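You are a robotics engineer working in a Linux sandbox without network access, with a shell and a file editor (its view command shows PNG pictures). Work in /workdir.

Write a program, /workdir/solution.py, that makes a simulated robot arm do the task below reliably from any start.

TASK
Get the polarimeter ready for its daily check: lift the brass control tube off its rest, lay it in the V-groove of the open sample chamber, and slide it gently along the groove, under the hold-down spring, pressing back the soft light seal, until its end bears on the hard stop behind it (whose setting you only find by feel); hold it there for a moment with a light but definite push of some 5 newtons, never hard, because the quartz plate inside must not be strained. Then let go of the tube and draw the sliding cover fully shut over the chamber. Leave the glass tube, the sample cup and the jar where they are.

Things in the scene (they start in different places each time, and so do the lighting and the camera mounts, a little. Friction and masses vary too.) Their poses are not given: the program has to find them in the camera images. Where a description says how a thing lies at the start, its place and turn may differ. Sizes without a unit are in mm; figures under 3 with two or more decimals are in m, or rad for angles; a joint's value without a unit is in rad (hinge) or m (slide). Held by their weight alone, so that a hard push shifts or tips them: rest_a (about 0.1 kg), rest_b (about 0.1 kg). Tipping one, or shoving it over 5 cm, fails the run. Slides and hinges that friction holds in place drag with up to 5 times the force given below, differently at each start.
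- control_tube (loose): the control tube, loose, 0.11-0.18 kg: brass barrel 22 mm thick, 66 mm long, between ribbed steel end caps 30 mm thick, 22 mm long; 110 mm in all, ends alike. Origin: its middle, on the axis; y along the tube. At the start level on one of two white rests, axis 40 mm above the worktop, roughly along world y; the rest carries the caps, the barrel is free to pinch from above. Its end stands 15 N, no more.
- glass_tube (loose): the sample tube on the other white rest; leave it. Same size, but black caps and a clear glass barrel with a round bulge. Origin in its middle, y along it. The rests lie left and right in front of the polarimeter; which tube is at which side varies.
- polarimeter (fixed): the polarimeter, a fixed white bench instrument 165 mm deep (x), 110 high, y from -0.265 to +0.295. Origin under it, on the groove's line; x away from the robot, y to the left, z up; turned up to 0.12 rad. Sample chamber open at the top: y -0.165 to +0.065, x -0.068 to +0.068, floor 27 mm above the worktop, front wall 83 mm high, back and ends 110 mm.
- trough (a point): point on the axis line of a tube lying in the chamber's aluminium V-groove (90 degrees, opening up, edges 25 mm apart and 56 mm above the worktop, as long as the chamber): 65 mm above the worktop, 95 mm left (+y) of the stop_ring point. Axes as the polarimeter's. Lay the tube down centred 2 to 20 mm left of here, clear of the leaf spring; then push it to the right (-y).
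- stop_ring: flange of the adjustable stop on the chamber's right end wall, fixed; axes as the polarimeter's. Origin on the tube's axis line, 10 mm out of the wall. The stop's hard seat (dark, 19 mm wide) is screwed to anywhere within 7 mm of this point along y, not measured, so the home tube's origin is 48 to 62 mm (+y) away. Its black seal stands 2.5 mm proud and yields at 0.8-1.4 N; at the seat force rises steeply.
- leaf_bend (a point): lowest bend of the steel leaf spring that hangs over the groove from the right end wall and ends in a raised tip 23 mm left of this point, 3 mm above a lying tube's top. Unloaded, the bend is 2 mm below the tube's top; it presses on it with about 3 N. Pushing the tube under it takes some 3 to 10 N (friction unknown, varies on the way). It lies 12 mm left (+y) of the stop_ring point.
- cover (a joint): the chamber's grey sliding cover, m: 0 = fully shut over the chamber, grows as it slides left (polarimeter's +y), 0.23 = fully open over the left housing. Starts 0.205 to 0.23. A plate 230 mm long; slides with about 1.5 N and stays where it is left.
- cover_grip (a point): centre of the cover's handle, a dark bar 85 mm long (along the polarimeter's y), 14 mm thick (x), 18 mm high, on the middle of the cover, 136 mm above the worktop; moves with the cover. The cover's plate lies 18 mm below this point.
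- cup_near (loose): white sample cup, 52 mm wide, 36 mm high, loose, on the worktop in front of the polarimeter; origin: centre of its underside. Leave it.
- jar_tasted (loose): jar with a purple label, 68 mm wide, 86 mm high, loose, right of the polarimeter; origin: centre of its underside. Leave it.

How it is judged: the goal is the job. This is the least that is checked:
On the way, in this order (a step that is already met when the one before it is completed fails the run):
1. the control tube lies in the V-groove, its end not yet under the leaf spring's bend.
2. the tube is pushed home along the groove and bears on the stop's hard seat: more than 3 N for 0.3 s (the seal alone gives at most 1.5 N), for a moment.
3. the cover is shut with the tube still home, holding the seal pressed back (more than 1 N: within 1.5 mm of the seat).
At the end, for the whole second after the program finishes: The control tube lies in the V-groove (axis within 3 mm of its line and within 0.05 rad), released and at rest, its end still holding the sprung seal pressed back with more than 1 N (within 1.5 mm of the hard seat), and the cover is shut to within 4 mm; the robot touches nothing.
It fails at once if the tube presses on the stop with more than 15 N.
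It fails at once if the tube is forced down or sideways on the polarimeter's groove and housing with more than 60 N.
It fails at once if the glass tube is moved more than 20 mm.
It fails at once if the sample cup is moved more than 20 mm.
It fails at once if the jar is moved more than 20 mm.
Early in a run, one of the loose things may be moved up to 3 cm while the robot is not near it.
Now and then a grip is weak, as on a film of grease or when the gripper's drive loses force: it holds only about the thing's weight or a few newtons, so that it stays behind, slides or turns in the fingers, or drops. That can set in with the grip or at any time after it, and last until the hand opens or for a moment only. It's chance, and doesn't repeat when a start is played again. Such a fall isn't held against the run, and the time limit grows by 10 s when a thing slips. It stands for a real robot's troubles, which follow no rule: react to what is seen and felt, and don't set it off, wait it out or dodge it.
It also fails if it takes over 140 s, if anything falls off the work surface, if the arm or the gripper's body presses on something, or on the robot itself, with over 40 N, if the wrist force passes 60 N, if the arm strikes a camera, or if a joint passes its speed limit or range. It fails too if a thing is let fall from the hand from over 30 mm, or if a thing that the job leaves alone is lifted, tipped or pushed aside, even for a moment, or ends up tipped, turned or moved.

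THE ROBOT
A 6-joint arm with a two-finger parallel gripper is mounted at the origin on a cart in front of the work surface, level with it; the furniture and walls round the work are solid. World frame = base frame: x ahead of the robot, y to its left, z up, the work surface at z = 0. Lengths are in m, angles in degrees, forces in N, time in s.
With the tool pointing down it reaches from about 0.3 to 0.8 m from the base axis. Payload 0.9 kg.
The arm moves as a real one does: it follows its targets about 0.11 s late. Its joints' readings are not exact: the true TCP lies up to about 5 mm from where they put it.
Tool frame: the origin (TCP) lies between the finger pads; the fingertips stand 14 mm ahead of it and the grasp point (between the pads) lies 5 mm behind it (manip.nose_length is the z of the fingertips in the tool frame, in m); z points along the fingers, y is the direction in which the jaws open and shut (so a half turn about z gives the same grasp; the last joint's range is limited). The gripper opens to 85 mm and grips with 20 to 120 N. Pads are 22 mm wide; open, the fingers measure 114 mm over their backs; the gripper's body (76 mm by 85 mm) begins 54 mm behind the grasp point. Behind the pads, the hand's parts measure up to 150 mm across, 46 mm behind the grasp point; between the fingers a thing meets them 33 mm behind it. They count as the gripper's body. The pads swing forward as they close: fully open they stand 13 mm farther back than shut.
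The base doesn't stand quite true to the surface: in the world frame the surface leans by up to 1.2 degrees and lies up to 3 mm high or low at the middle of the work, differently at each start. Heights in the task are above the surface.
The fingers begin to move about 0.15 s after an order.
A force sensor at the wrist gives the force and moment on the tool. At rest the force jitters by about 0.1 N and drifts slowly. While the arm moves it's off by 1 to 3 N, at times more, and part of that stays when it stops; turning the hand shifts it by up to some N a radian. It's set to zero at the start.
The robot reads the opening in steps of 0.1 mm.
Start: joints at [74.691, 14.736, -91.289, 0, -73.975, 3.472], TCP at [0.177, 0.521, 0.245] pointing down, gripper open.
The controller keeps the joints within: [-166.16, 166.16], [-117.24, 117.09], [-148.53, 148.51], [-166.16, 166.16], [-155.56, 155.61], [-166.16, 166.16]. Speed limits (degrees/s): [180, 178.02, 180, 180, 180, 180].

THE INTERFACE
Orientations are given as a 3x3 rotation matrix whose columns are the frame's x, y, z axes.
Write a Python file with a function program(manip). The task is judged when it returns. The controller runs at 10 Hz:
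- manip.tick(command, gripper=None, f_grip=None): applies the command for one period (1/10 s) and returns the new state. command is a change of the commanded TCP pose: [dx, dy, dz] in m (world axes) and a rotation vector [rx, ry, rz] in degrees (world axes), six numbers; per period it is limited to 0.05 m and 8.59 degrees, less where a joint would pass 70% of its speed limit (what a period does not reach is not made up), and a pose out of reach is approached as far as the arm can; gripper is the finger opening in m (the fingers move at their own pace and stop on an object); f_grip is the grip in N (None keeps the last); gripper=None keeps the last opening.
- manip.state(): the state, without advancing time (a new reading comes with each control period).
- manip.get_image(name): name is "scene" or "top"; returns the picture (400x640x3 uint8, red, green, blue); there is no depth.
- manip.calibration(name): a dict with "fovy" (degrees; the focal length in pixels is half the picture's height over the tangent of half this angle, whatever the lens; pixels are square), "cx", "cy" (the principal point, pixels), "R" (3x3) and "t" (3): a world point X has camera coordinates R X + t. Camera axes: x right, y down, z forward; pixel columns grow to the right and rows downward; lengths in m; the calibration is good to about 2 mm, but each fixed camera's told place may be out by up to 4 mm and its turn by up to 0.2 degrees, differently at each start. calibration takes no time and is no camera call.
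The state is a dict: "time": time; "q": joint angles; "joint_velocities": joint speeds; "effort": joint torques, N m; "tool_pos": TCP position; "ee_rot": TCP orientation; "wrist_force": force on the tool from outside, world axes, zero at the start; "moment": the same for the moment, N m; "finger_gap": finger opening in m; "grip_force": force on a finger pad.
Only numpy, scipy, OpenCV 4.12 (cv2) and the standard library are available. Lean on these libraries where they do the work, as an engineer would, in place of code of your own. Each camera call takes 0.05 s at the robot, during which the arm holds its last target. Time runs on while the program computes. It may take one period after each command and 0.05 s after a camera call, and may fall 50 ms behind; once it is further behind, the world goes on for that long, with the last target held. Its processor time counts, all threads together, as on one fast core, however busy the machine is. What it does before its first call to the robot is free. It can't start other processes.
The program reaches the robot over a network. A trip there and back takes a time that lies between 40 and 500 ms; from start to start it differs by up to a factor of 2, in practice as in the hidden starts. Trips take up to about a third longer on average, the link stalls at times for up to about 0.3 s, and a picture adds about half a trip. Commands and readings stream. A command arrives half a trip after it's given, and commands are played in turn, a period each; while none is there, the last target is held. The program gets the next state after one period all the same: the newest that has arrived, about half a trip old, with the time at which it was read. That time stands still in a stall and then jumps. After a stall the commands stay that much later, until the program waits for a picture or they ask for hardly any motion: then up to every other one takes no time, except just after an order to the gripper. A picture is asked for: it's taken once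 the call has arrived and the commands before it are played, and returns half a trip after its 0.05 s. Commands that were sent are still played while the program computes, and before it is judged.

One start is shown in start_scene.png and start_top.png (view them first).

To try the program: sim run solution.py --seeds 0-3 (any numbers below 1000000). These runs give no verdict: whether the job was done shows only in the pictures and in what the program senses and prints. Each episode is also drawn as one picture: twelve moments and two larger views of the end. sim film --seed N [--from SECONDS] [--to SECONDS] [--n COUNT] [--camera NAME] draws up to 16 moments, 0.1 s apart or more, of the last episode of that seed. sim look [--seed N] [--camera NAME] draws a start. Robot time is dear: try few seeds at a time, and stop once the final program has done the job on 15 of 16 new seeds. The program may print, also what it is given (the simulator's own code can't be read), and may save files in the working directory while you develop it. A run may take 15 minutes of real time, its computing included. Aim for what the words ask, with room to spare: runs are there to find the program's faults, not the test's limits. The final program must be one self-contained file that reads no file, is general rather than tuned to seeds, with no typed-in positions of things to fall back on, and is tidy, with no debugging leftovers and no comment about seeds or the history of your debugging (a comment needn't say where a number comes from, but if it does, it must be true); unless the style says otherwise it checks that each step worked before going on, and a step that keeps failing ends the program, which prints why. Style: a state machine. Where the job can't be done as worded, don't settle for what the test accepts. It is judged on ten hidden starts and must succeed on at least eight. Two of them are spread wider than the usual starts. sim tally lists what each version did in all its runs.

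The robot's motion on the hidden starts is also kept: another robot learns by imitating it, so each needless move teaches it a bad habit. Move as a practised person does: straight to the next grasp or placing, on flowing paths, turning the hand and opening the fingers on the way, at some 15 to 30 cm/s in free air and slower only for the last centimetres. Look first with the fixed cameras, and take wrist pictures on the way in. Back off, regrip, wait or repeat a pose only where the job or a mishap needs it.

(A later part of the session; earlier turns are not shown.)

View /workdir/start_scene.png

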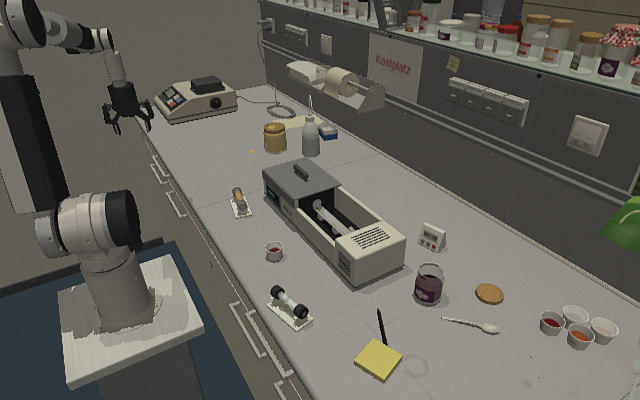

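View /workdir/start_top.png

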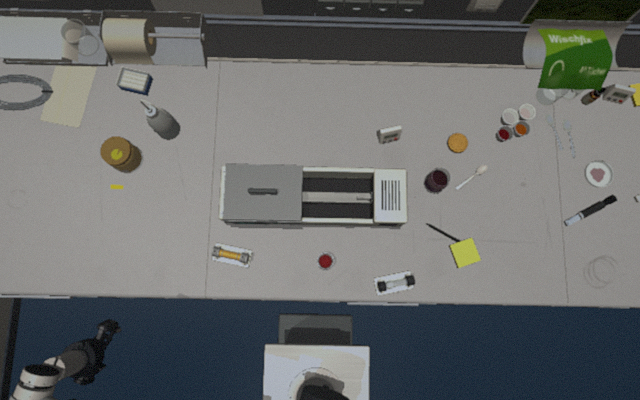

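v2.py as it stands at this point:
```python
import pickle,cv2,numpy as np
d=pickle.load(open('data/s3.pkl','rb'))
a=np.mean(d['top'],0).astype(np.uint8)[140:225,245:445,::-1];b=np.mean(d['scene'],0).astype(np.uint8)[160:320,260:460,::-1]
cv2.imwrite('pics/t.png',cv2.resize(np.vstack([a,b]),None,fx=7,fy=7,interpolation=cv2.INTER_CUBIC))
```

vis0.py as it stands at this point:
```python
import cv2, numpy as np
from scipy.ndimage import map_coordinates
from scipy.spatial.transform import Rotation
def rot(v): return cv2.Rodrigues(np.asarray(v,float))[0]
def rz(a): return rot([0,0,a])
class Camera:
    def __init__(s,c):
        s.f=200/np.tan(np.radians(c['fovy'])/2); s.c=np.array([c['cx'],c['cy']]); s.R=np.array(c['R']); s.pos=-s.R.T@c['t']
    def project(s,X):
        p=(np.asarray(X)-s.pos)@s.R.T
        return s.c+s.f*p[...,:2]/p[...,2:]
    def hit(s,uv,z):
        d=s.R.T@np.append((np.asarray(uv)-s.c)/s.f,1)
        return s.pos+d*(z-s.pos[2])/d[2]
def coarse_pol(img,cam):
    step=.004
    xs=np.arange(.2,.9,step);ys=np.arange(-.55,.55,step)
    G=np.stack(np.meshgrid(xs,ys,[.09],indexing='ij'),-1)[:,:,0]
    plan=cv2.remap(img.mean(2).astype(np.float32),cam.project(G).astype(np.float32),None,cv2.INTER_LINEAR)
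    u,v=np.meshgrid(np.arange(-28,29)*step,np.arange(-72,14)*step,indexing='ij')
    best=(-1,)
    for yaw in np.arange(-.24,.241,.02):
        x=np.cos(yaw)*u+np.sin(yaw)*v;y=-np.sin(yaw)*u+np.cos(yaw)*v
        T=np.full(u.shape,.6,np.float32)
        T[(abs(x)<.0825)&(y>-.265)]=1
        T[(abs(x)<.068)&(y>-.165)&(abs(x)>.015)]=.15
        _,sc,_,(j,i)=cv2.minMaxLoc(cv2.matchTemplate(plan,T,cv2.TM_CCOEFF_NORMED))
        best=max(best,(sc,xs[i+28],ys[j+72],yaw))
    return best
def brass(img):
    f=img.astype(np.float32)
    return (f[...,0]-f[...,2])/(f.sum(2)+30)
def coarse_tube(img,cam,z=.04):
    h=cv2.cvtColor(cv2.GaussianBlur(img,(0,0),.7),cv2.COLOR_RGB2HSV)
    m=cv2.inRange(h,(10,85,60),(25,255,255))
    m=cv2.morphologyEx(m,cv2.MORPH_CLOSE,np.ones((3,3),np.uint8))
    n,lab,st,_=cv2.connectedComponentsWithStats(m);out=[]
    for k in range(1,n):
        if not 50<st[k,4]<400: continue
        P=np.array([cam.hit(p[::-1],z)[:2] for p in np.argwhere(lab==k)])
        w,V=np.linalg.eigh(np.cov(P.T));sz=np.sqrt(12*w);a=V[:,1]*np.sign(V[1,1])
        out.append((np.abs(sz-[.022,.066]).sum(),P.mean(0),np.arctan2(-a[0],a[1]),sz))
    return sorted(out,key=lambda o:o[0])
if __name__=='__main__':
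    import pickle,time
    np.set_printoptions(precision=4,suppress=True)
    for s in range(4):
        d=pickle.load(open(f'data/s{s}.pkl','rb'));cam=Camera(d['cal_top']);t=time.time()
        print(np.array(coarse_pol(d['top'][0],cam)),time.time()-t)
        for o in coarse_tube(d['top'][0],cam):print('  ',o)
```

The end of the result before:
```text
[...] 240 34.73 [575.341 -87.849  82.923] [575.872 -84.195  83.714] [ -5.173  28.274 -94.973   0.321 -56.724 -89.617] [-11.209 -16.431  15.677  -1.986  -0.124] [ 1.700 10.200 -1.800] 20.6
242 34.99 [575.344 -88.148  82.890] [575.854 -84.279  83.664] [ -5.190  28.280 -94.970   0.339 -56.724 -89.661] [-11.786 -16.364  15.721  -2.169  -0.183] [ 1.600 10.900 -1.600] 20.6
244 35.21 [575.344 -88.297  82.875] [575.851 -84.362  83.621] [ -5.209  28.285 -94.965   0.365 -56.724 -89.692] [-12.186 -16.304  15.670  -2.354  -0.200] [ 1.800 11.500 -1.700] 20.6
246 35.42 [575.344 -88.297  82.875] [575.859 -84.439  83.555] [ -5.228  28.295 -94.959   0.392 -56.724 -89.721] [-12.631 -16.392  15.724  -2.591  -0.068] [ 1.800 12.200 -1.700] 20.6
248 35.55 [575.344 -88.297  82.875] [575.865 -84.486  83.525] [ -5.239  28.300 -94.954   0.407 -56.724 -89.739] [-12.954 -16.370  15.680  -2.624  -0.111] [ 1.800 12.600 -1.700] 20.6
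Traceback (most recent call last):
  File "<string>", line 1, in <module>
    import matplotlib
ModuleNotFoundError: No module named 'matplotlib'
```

```bash
cd /workdir; mkdir -p looks; for s in $(seq 4 33); do f=$(sim look --seed $s --camera top | awk '{print $2}'); mv $f looks/top_$s.png; done; python3 -c "
import cv2,numpy as np
L=[]
for s in range(4,34):
    i=cv2.imread(f'looks/top_{s}.png')[120:320,150:490].copy();cv2.putText(i,str(s),(5,20),0,.7,(0,255,0),2);L.append(i)
cv2.imwrite('pics/t.png',np.vstack([np.hstack(L[i:i+5]) for i in range(0,30,5)]))"
```

View /workdir/pics/t.png

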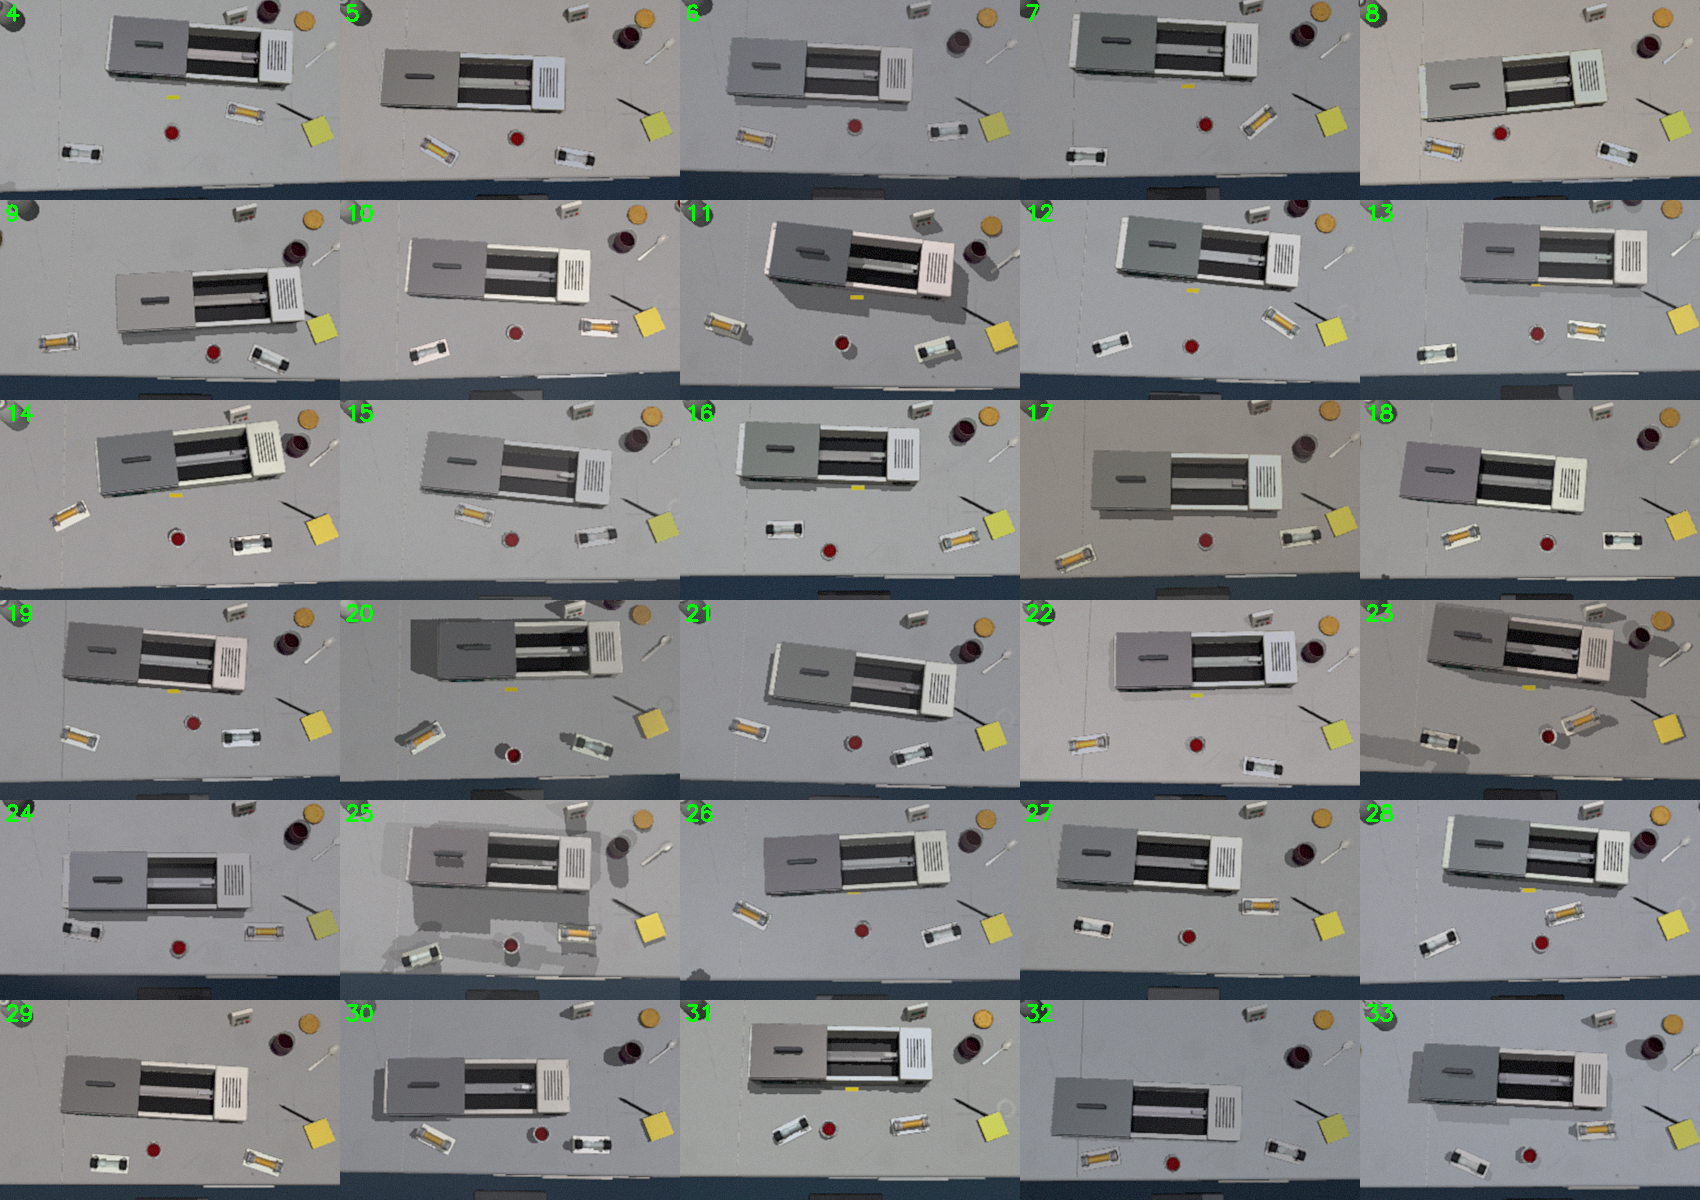

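```bash
cd /workdir; python3 - <<'E'
from vis0 import *
import pickle
np.set_printoptions(precision=3,suppress=True)
cam=Camera(pickle.load(open('data/s0.pkl','rb'))['cal_top'])
for s in range(4,34):
    img=cv2.imread(f'looks/top_{s}.png')[...,::-1].copy()
    o=[o for o in coarse_tube(img,cam) if np.hypot(*o[1])<.8]
    u=cam.project(np.r_[o[0][1],.04]).round().astype(int) if o else (0,0)
    print(s,np.array(coarse_pol(img,cam)),[(round(float(a[0]),3),a[1],round(float(a[2]),2)) for a in o],cv2.cvtColor(cv2.GaussianBlur(img,(0,0),1),cv2.COLOR_RGB2HSV)[u[1],u[0]])
E
```

```text
4 [ 0.716  0.676 -0.09  -0.04 ] [(0.003, array([ 0.498, -0.217]), -0.2)] [ 23 165 181]
5 [ 0.765  0.588  0.118 -0.02 ] [(0.004, array([0.382, 0.242]), -0.52)] [ 26 159 178]
6 [ 0.773  0.616  0.098 -0.02 ] [(0.006, array([0.417, 0.317]), -0.21)] [ 21 152 161]
7 [ 0.731  0.692  0.078 -0.04 ] [(0.004, array([ 0.473, -0.197]), 0.7)] [ 22 165 170]
8 [0.727 0.58  0.054 0.1  ] [(0.003, array([0.385, 0.291]), -0.2)] [ 22 171 179]
9 [ 0.808  0.536 -0.114  0.06 ] [(0.003, array([0.405, 0.37 ]), 0.11)] [ 20 169 180]
10 [ 0.8    0.612  0.042 -0.02 ] [(0.007, array([ 0.453, -0.262]), -0.07)] [ 19 162 219]
11 [ 0.757  0.644 -0.026 -0.08 ] [(0.004, array([0.459, 0.418]), -0.29)] [ 19 169 173]
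12 [ 0.739  0.672 -0.05  -0.08 ] [(0.006, array([ 0.469, -0.265]), -0.6)] [ 21 157 196]
13 [ 0.784  0.664 -0.07  -0.   ] [(0.004, array([ 0.443, -0.158]), -0.09)] [ 20 156 203]
14 [ 0.756  0.66  -0.058  0.12 ] [(0.002, array([0.49, 0.34]), 0.46), (0.033, array([0.551, 0.002]), -0.01)] [ 19 171 201]
15 [ 0.721  0.62  -0.018 -0.08 ] [(0.003, array([0.493, 0.133]), -0.25)] [ 22 147 181]
16 [ 0.742  0.672  0.074 -0.   ] [(0.004, array([ 0.416, -0.323]), 0.26)] [ 22 166 193]
17 [0.799 0.584 0.01  0.02 ] [(0.002, array([0.354, 0.378]), 0.36)] [ 18 162 178]
18 [ 0.803  0.596  0.114 -0.08 ] [(0.004, array([0.423, 0.239]), 0.3)] [ 19 174 186]
19 [ 0.761  0.656  0.05  -0.06 ] [(0.006, array([0.42 , 0.305]), -0.29), (0.052, array([ 0.479, -0.434]), -0.39)] [ 19 154 180]
20 [ 0.76   0.68  -0.058  0.06 ] [(0.004, array([0.419, 0.288]), 0.54)] [ 19 167 168]
21 [ 0.752  0.588 -0.034 -0.12 ] [(0.005, array([0.447, 0.337]), -0.26)] [ 19 150 182]
22 [ 0.738  0.652 -0.042  0.06 ] [(0.005, array([0.4 , 0.34]), 0.13)] [ 24 164 188]
23 [ 0.768  0.692  0.034 -0.1  ] [(0.005, array([ 0.474, -0.142]), 0.39), (0.031, array([0.576, 0.024]), -0.03)] [ 19 173 168]
24 [0.732 0.584 0.042 0.04 ] [(0.005, array([ 0.439, -0.275]), 0.01)] [ 23 158 161]
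25 [ 0.749  0.648  0.038 -0.02 ] [(0.005, array([ 0.435, -0.192]), -0.09)] [ 20 153 207]
26 [ 0.763  0.644 -0.014  0.08 ] [(0.006, array([0.493, 0.334]), -0.45)] [ 19 161 171]
27 [ 0.768  0.652  0.126 -0.04 ] [(0.006, array([ 0.519, -0.205]), 0.01)] [ 20 173 177]
28 [ 0.737  0.676 -0.018 -0.06 ] [(0.004, array([ 0.497, -0.091]), 0.26)] [ 20 166 174]
29 [ 0.829  0.56   0.05  -0.04 ] [(0.005, array([ 0.347, -0.269]), -0.3)] [ 19 176 181]
30 [0.781 0.568 0.102 0.04 ] [(0.007, array([0.417, 0.256]), -0.45)] [ 20 153 160]
31 [0.738 0.672 0.034 0.02 ] [(0.004, array([ 0.463, -0.171]), 0.16)] [ 21 169 183]
32 [ 0.802  0.5    0.13  -0.04 ] [(0.005, array([0.356, 0.299]), 0.19)] [ 21 164 151]
33 [ 0.768  0.6    0.054 -0.04 ] [(0.006, array([ 0.446, -0.187]), 0.07)] [ 20 169 175]
```

```bash
cd /workdir; sed -i 's/(25,255,255)/(32,255,255)/' vis0.py exp1.py; sed '/^def program/,$d' exp1.py > exp2.py; cat >> exp2.py <<'E'
def program(m):
    a=Arm(m);cal={n:m.calibration(n) for n in('top','scene')};cam=Camera(cal['top']);T={}
    def touch(name,d):
        a.tag=name;a.wait(7);F0=a.s['wrist_force']
        for i in range(70):
            if -(a.step(a.p+d*.0005)-F0)@d>2.5:break
        T[name]=(a.s['tool_pos'],-(a.s['wrist_force']-F0)@d);a.go(a.p-d*.012,v=.03)
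    try:
        a.tag='start';a.pic();img=a.pics[1][2]
        _,px,py,pyaw=coarse_pol(img,cam);_,t,tyaw,_=[o for o in coarse_tube(img,cam) if np.hypot(*o[1])<.8][0]
        P=lambda x,y,z:np.array([px,py,0])+rz(pyaw)@[x,y,z];Rp=rz(pyaw)
        a.tag='hover';a.go(np.r_[t,.18],rz(tyaw)@DOWN,g=.05);a.go(np.r_[t,.085],v=.1);a.wait(2);a.pic()
        a.tag='m';a.go(np.r_[t,.15],g=0.);a.go(P(0,-.21,.15),Rp@DOWN);a.go(P(0,-.21,.135));a.tag='housing';a.wait(2);a.pic();touch('top',-Rp[:,2])
        a.go(P(-.035,-.138,.14));a.go(P(-.035,-.138,.108));touch('end',-Rp[:,1])
        a.go(P(-.036,-.05,.108));a.go(P(-.036,-.05,.06),v=.07);touch('front',Rp[:,0])
        a.go(P(-.03,-.05,.09));a.go(P(.02,-.05,.115));touch('back',Rp[:,0])
    finally:
        k=abs(hash(tuple(np.round(cal['top']['t'],6))))%100000
        print('key',k,T)
        pickle.dump(dict(log=a.log,pics=a.pics,cal=cal,T=T),open('/workdir/data/k%d.pkl'%k,'wb'))
E
cat > ren.sh <<'E'
#!/bin/bash
# usage: ren.sh prefix < sim output
tee last.txt | cut -c1-900; awk '/^seed [0-9]+:/{s=$2;sub(":","",s)} $1=="key"{print $2,s}' last.txt | while read k s; do mv data/k$k.pkl data/$1$s.pkl; done
E
chmod +x ren.sh; sim run exp2.py --seeds 5,23 | ./ren.sh c
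```

```text
seed 5: ran (36.36 s)
  peaks (forces smoothed over 0.04 s; joint_speed as a share of its limit): {'wrist_N': 24.79, 'joint_speed': 0.3}
  printed:
    key 56356 {'top': (array([ 0.57170549, -0.10753797,  0.12269595]), np.float64(3.6098738556219567)), 'end': (array([ 0.53926724, -0.05080478,  0.10911116]), np.float64(3.804495775985944)), 'front': (array([0.54805119, 0.05346219, 0.06043222]), np.float64(2.8449067097895573)), 'back': (array([0.62947776, 0.05027675, 0.11555073]), np.float64(0.6595987888319131))}
seed 23: ran (35.3 s)
  peaks (forces smoothed over 0.04 s; joint_speed as a share of its limit): {'wrist_N': 19.78, 'joint_speed': 0.33}
  printed:
    key 86702 {'top': (array([ 0.65954051, -0.21127361,  0.13155695]), np.float64(3.0372500674161906)), 'end': (array([ 0.62823417, -0.14808332,  0.10855955]), np.float64(3.2662119099307647)), 'front': (array([ 0.64073649, -0.04999016,  0.06043769]), np.float64(2.611070120169806)), 'back': (array([ 0.71992888, -0.05469382,  0.11554927]), np.float64(1.1136459604718958))}
seed 5 drawn, picture: /workdir/pics/film_7_5.png
seed 23 drawn, picture: /workdir/pics/film_7_23.png
2 run
```

```bash
cd /workdir; sed -i 's/P(.02,-.05,.115)/P(.04,-.05,.112)/' exp2.py; sim run exp2.py --seeds 2,7,11,15,20,24 | ./ren.sh c; cat > v4.py <<'E'
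import pickle,sys
from vis0 import *
out={'scene':[],'top':[]}
for sd in (2,5,7,11,15,20,23,24):
  d=pickle.load(open(f'data/c{sd}.pkl','rb'))
  for tag,n,img,s,p in d['pics']:
    if tag!='hover':continue
    cam=Camera(d['cal'][n]);u,v=cam.project(s['tool_pos']+[0,0,.08 if n=='scene' else .25]).astype(int)
    im=cv2.copyMakeBorder(img,56,56,56,56,0)[v:v+112,u:u+112,::-1];im=cv2.resize(im,None,fx=4,fy=4,interpolation=cv2.INTER_CUBIC)
    out[n].append((255*(im/255)**.7).astype(np.uint8))
r=[]
for n in out:
    L=out[n][:8];r+=[np.hstack(L[:4]),np.hstack(L[4:])]
cv2.imwrite('pics/t.png',np.vstack(r))
E
python3 v4.py
```

View /workdir/pics/t.png

```text
seed 2: ran (32.11 s)
  peaks (forces smoothed over 0.04 s; joint_speed as a share of its limit): {'wrist_N': 22.95, 'joint_speed': 0.3}
  printed:
    key 68089 {'top': (array([ 0.5631484 , -0.22670945,  0.12169358]), np.float64(3.951578843880558)), 'end': (array([ 0.53381361, -0.16838093,  0.10855505]), np.float64(4.256574642726963)), 'front': (array([ 0.54659291, -0.06423833,  0.06026637]), np.float64(3.7350301450144365)), 'back': (array([ 0.62779278, -0.07233773,  0.11245593]), np.float64(3.628220440789019))}
seed 7: ran (32.48 s)
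  peaks (forces smoothed over 0.04 s; joint_speed as a share of its limit): {'wrist_N': 19.53, 'joint_speed': 0.38}
  printed:
    key 49229 {'top': (array([ 0.65972366, -0.16751242,  0.12510763]), np.float64(3.1210057030137226)), 'end': (array([ 0.62699323, -0.10914602,  0.10854548]), np.float64(3.7536427620656765)), 'front': (array([ 0.6344296 , -0.0064229 ,  0.06035803]), np.float64(3.731548838311876)), 'back': (array([ 0.71691127, -0.00972054,  0.11251122]), np.float64(4.903528802270131))}
seed 11: ran (35.34 s)
  peaks (forces smoothed over 0.04 s; joint_speed as a share of its limit): {'wrist_N': 20.22, 'joint_speed': 0.29}
  printed:
    key 6556 {'top': (array([ 0.63125286, -0.24323546,  0.12512219]), np.float64(3.4386587757964966)), 'end': (array([ 0.60115308, -0.1811941 ,  0.10853419]), np.float64(4.497188210804656)), 'front': (array([ 0.62203243, -0.08181707,  0.06041694]), np.float64(2.9961681238414988)), 'back': (array([ 0.70327238, -0.08832657,  0.11246408]), np.float64(5.364073713200601))}
seed 15: ran (33.88 s)
  peaks (forces smoothed over 0.04 s; joint_speed as a share of its limit): {'wrist_N': 17.99, 'joint_speed': 0.27}
  printed:
    key 97388 {'top': (array([ 0.58728542, -0.23116777,  0.11956369]), np.float64(3.4542249461481025)), 'end': (array([ 0.55692815, -0.17207397,  0.10853721]), np.float64(3.1977295970729918)), 'front': (array([ 0.57509652, -0.06961157,  0.06045468]), np.float64(3.309618669023778)), 'back': (array([ 0.65551945, -0.07597005,  0.11241225]), np.float64(4.288396413115945))}
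seed 20: ran (30.45 s)
  peaks (forces smoothed over 0.04 s; joint_speed as a share of its limit): {'wrist_N': 17.7, 'joint_speed': 0.39}
  printed:
    key 69163 {'top': (array([ 0.67252801, -0.30353208,  0.13185479]), np.float64(2.622315056170046)), 'end': (array([ 0.63414898, -0.23499668,  0.10828719]), np.float64(2.512110283111291)), 'front': (array([ 0.63783487, -0.14485084,  0.06046234]), np.float64(2.996235228044217)), 'back': (array([ 0.72055405, -0.14152338,  0.1125216 ]), np.float64(3.9752318582078945))}
seed 24: ran (35.13 s)
  peaks (forces smoothed over 0.04 s; joint_speed as a share of its limit): {'wrist_N': 22.91, 'joint_speed': 0.32}
  printed:
    key 93840 {'top': (array([ 0.56032787, -0.163642  ,  0.12343219]), np.float64(3.8279255121830347)), 'end': (array([ 0.52422222, -0.11156201,  0.10854497]), np.float64(7.052894581845507)), 'front': (array([ 0.53272872, -0.00421217,  0.06041493]), np.float64(3.273686100588664)), 'back': (array([ 0.61434546, -0.00264948,  0.11251093]), np.float64(2.9596520571241514))}
seed 2 drawn, picture: /workdir/pics/film_13_2.png
seed 7 drawn, picture: /workdir/pics/film_13_7.png
seed 11 drawn, picture: /workdir/pics/film_13_11.png
seed 15 drawn, picture: /workdir/pics/film_13_15.png
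seed 20 drawn, picture: /workdir/pics/film_13_20.png
seed 24 drawn, picture: /workdir/pics/film_13_24.png
6 run
```

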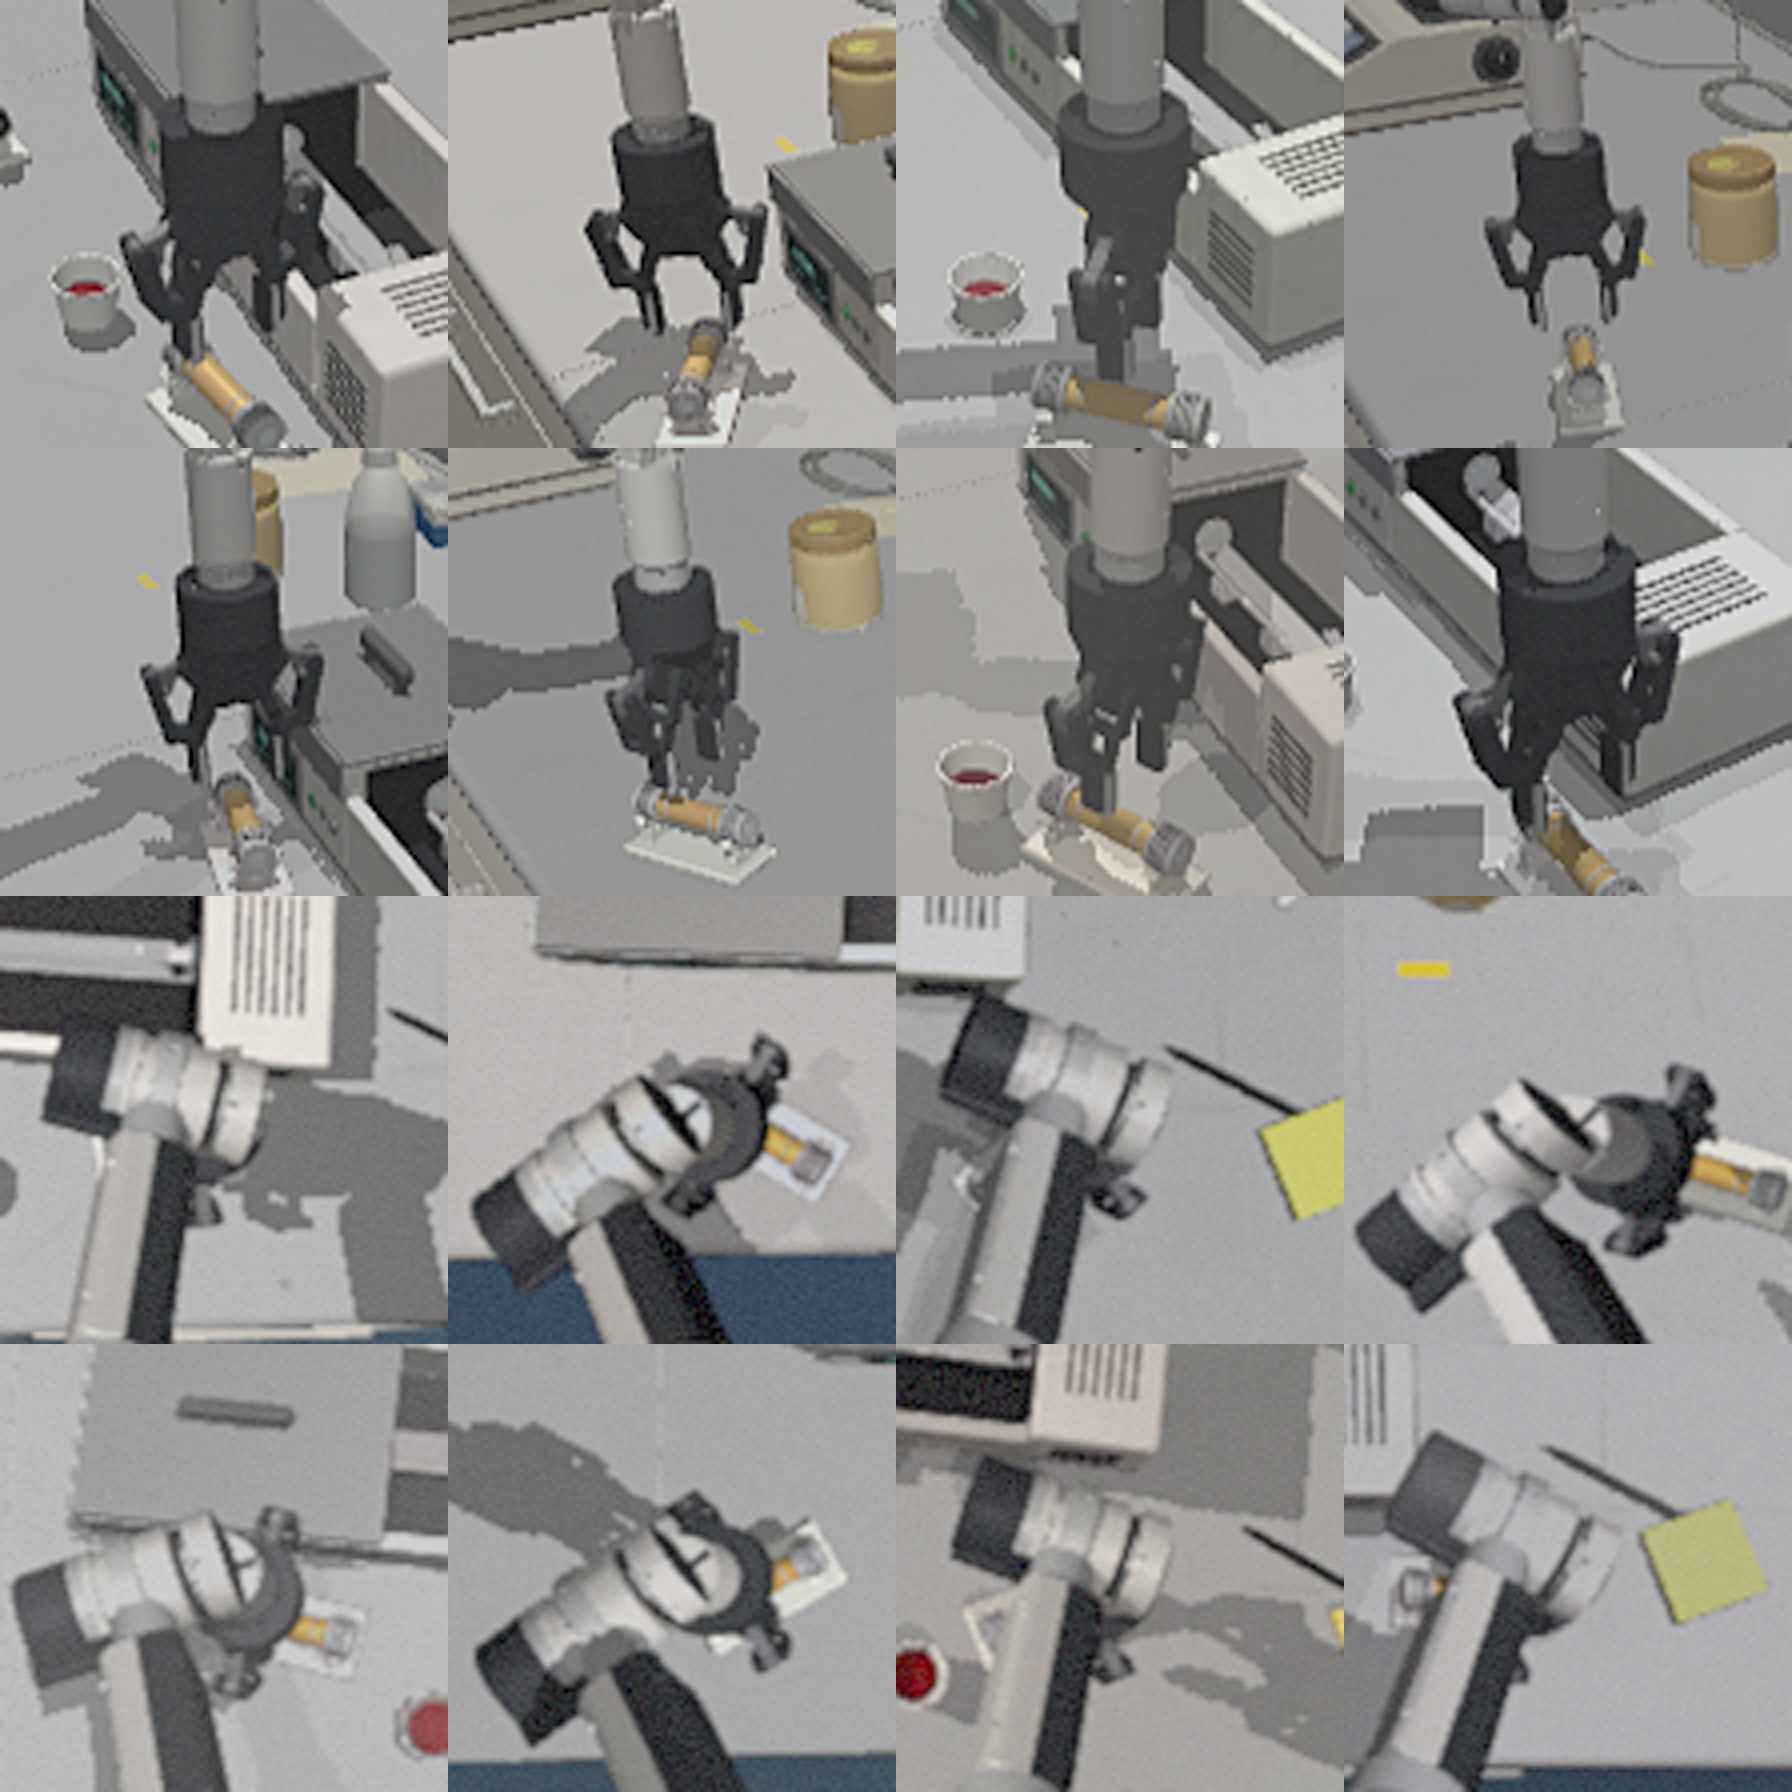

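```bash
cd /workdir; cat > vis1.py <<'E'
from vis0 import *
from collections import namedtuple
X,Y,Z=np.eye(3)
D=dict(bi=.068,bo=.0825,fi=.068,foot=.027,gf=.0147,gn=.0147,gfs=.0135,hy=-.165,hys=-.167,port=.017,porty=.061,v0=-.183,v1=-.247,
 neck=.019,hz=.165,body=.0375,rim=.0375,dr=.030,dy=.07,dend=.10,ringy=.004,ringy2=-.002,ringr=.036,br=.011,bl=.033,wz=.288)
def line(a,b,light,n=16): return np.linspace(a,b,n),np.tile(light,(n,1))
def arc(c,axis,r,eye,half,light=None,n=12,sign=1):
    u=eye-c;u=u-axis*(u@axis);u/=np.linalg.norm(u);a=np.linspace(-half,half,n)[:,None]
    d=np.cos(a)*u+np.sin(a)*np.cross(axis,u)
    return c+r*d,(-d if light is None else np.tile(light,(n,1)))
def flanks(a,b,r,eye,sign):
    s=np.cross(b-a,eye-a);s/=np.linalg.norm(s)
    return [line(a+k*r*s,b+k*r*s,sign*k*s) for k in(1,-1)]
def pol_edges(view,eye):
    al=lambda x,z,l,y0=-.15,y1=.03:line([x,y0,z],[x,y1,z],l*X,30)
    ac=lambda y,z,l,x0,x1:line([x0,y,z],[x1,y,z],l*Y)
    E=[al(D['bi'],.11,1),al(D['bo'],.11,-1),al(-D['fi'],.083,-1,-.11)]
    if view=='top':
        E+=[al(.068,D['foot'],1),al(D['gf'],.055,-1,-.11),al(-D['gn'],.055,1,-.11),ac(D['hy'],.108,-1,-.06,-.025),ac(D['hy'],.108,-1,.015,.055)]
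    else:
        E+=[al(.068,D['foot'],1,-.04,.05),al(D['gfs'],.056,-1,-.07),ac(D['hys'],.11,-1,-.06,-.04),ac(D['hys'],.11,-1,-.005,.06),
            arc(np.array([0,D['porty'],.065]),Y,D['port'],np.array([-.5,0,1]),1.4),line([.068,.064,.035],[.068,.064,.085],X)]
    return E
def vent_edges(view,eye):
    return [line([-.038,y,.1105],[.038,y,.1105],l*Y,24) for y,l in((D['v0'],1),(D['v1'],-1))]
def tube_edges(view,eye):
    E=flanks(-.022*Y,.022*Y,D['br'],eye,-1)
    for k in(1,-1):
        r=.015 if k*eye[1]>.033 else .011
        E.append(arc(k*D['bl']*Y,Y,r,eye,.007/r,-k*Y,6))
    return E
def hand_edges(view,eye):
    if view=='scene':
        return flanks(-.12*Z,-.16*Z,D['body'],eye,1)+[arc(-D['hz']*Z,Z,D['neck'],eye,1.3,n=20)]
    c=-D['wz']*Z
    return [arc(c-D['dy']*Y,Y,D['dr'],eye,.9,Y),arc(c-D['ringy']*Y,Y,D['ringr'],eye,.8,-Y),arc(c-D['ringy2']*Y,Y,D['ringr'],eye,.8,Y)]+flanks(c-(D['dy']+.004)*Y,c-(D['dy']+.024)*Y,D['dr'],eye,1)
# params: pol xyz 0:3, lean 3:5, yaw 5, tube xy yaw 6:9, hand 9:12, top 12:18, scene 18:24, hand tilt 24:26
SIG=np.r_[1,1,.003,.012,.012,1,1,1,1,[.002]*3,([.003]*3+[.002]*3)*2,.002,.002]
def frame(body,p):
    L=rot([p[3],p[4],0])
    if isinstance(body,str):
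        if body=='pol':return L@rz(p[5]),p[:3]
        n=L[:,2];z=p[2]+(.04-n[:2]@(p[6:8]-p[:2]))/n[2]
        return L@rz(p[8]),np.r_[p[6:8],z]
    return rot([p[24],p[25],0])@body['ee_rot']@rz(-np.radians(body['q'][5])),body['tool_pos']+p[9:12]
def proj(o,P,p):
    R,t=frame(o.body,p);k=12 if o.view=='top' else 18;c=o.cam
    q=(P@R.T+t-c.pos-p[k:k+3])@(rot(p[k+3:k+6])@c.R).T
    return c.c+c.f*q[:,:2]/q[:,2:]
Obs=namedtuple('Obs','view cam img body edges')
def model(o,p):
    R,t=frame(o.body,p);return o.edges(o.view,R.T@(o.cam.pos-t))
def measure(o,p,reach):
    out=[]
    for P,light in model(o,p):
        uv=proj(o,P,p);t=np.gradient(uv,axis=0);n=t[:,::-1]*[1,-1]/np.linalg.norm(t,axis=1)[:,None]
        n*=np.sign(((proj(o,P+1e-3*light,p)-uv)*n).sum(1))[:,None]
        s=np.arange(-reach-.5,reach+.51,.1);Q=uv[:,None]+s[None,:,None]*n[:,None]
        pr=map_coordinates(o.img,[Q[...,1],Q[...,0]],order=3,prefilter=False,mode='nearest')
        g=pr[:,10:]-pr[:,:-10];k=g.argmax(1);st=g.max(1)
        w=np.clip((st-2)/8,0,1)*(k>0)*(k<g.shape[1]-1)/np.sqrt(len(P))/.2
        out.append((P,n,uv+s[5:-5][k][:,None]*n,w))
    return out
def linearise(obs,p,reach):
    Js=[];rs=[];ws=[];M=[]
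    for o in obs:
        m=measure(o,p,reach);P,n,uv,w=[np.concatenate(a) for a in zip(*m)]
        f=lambda q:((proj(o,P,q)-uv)*n).sum(1);r=f(p)
        Js.append(np.array([(f(p+1e-5*e)-r)/1e-5 for e in np.eye(len(p))]).T);rs.append(r);ws.append(w);M.append((m,n,uv))
    return np.vstack(Js),np.concatenate(rs),np.concatenate(ws),M
def fit(obs,p0,p=None,reaches=(5,3,1.5,1.2)):
    p=p0.copy() if p is None else p.copy()
    for reach in reaches:
        J,r,w,_=linearise([o for o in obs if reach<2 or o.edges is not vent_edges],p,reach);d=np.zeros(len(p))
        for i in range(6):
            W=w**2/(1+((r+J@d)/max(.5,reach/2**i))**2)
            d=-np.linalg.solve(J.T*W@J+np.diag(SIG**-2.),J.T@(W*r)+(p-p0)/SIG**2)
        p+=d
    return p
grey=lambda i:i.mean(2)
def chroma(i):
    f=i.astype(float);return 15*(f[...,0]+f[...,1]-2*f[...,2])/np.sqrt(f.sum(2)+30)
def setup(d,tags=('hover',)):
    cam={n:Camera(d['cal'][n]) for n in d['cal']};pic={(t,n):(i,s) for t,n,i,s,_ in d['pics']}
    top=pic['start','top'][0];_,px,py,pyaw=coarse_pol(top,cam['top']);_,t,ty,_=[o for o in coarse_tube(top,cam['top']) if np.hypot(*o[1])<.8][0]
    p0=np.zeros(26);p0[[0,1,5,6,7,8]]=px,py,pyaw,*t,ty;obs=[]
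    for n in cam:
        i=pic['start',n][0]
        obs+=[Obs(n,cam[n],grey(i),'pol',pol_edges),Obs(n,cam[n],grey(i),'pol',vent_edges),Obs(n,cam[n],chroma(i),'tube',tube_edges)]
        for t in tags:
            if (t,n) in pic: i,s=pic[t,n];obs.append(Obs(n,cam[n],grey(i),s,hand_edges))
    return obs,p0
def draw(o,p,size=440,span=None):
    E=[proj(o,P,p) for P,_ in model(o,p)];A=np.vstack(E);c=(A.max(0)+A.min(0))/2;k=size/(span or np.ptp(A,axis=0).max()+30)
    M=np.array([[k,0,size/2-k*c[0]],[0,k,size/2-k*c[1]]]);im=cv2.warpAffine(o.img,M,(size,size),flags=cv2.INTER_CUBIC)
    im=cv2.cvtColor(cv2.normalize(im,None,0,255,cv2.NORM_MINMAX).astype(np.uint8),cv2.COLOR_GRAY2BGR)
    for q in A:cv2.circle(im,tuple(np.round(k*(q-c)+size/2).astype(int)),1,(0,0,255),-1)
    return im
if __name__=='__main__':
    import pickle,os
    np.set_printoptions(precision=1,suppress=True,linewidth=200)
    if os.path.exists('D.pkl'):D.update(pickle.load(open('D.pkl','rb')))
    rows=[]
    for sd in(2,5,20,24):
        obs,p0=setup(pickle.load(open(f'data/c{sd}.pkl','rb')))
        p=fit(obs if os.path.exists('D.pkl') else [o for o in obs if o.edges in(pol_edges,tube_edges)],p0);print((p-p0)*1e3)
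        rows.append(np.hstack([draw(o,p,330) for o in obs if o.edges!=tube_edges]))
    cv2.imwrite('pics/t.png',np.vstack(rows))
E
python3 vis1.py
```

View /workdir/pics/t.png

```text
[-2.3  5.6 -0.3 25.6 -0.6  7.7 -1.4  2.7 10.6  0.   0.   0.  -1.6  0.7 -0.1  0.6  0.4  0.3  1.6 -0.7  0.5  0.5 -1.2 -0.2  0.   0. ]
[  0.6   2.5  -1.2  21.4  -2.4  -6.5  -1.3  -2.  -31.9   0.    0.    0.   -0.1  -0.3   1.7  -0.4  -0.    0.7   0.1   0.3  -0.5   0.8  -0.6  -0.4   0.    0. ]
[  6.3   9.9   2.3  -5.6 -16.3 -25.3   3.    1.2   7.9   0.    0.    0.    0.7   1.4  -2.7  -0.5   1.1   0.2  -0.7  -1.4   0.3   0.7   0.1  -0.8   0.    0. ]
[  4.9   3.8  -2.6  21.7  -4.6 -12.5   3.4  -0.1  -5.8   0.    0.    0.    0.4  -0.7   0.4  -0.5  -0.2   1.   -0.4   0.7   2.2  -0.4  -0.4  -0.5   0.    0. ]
```

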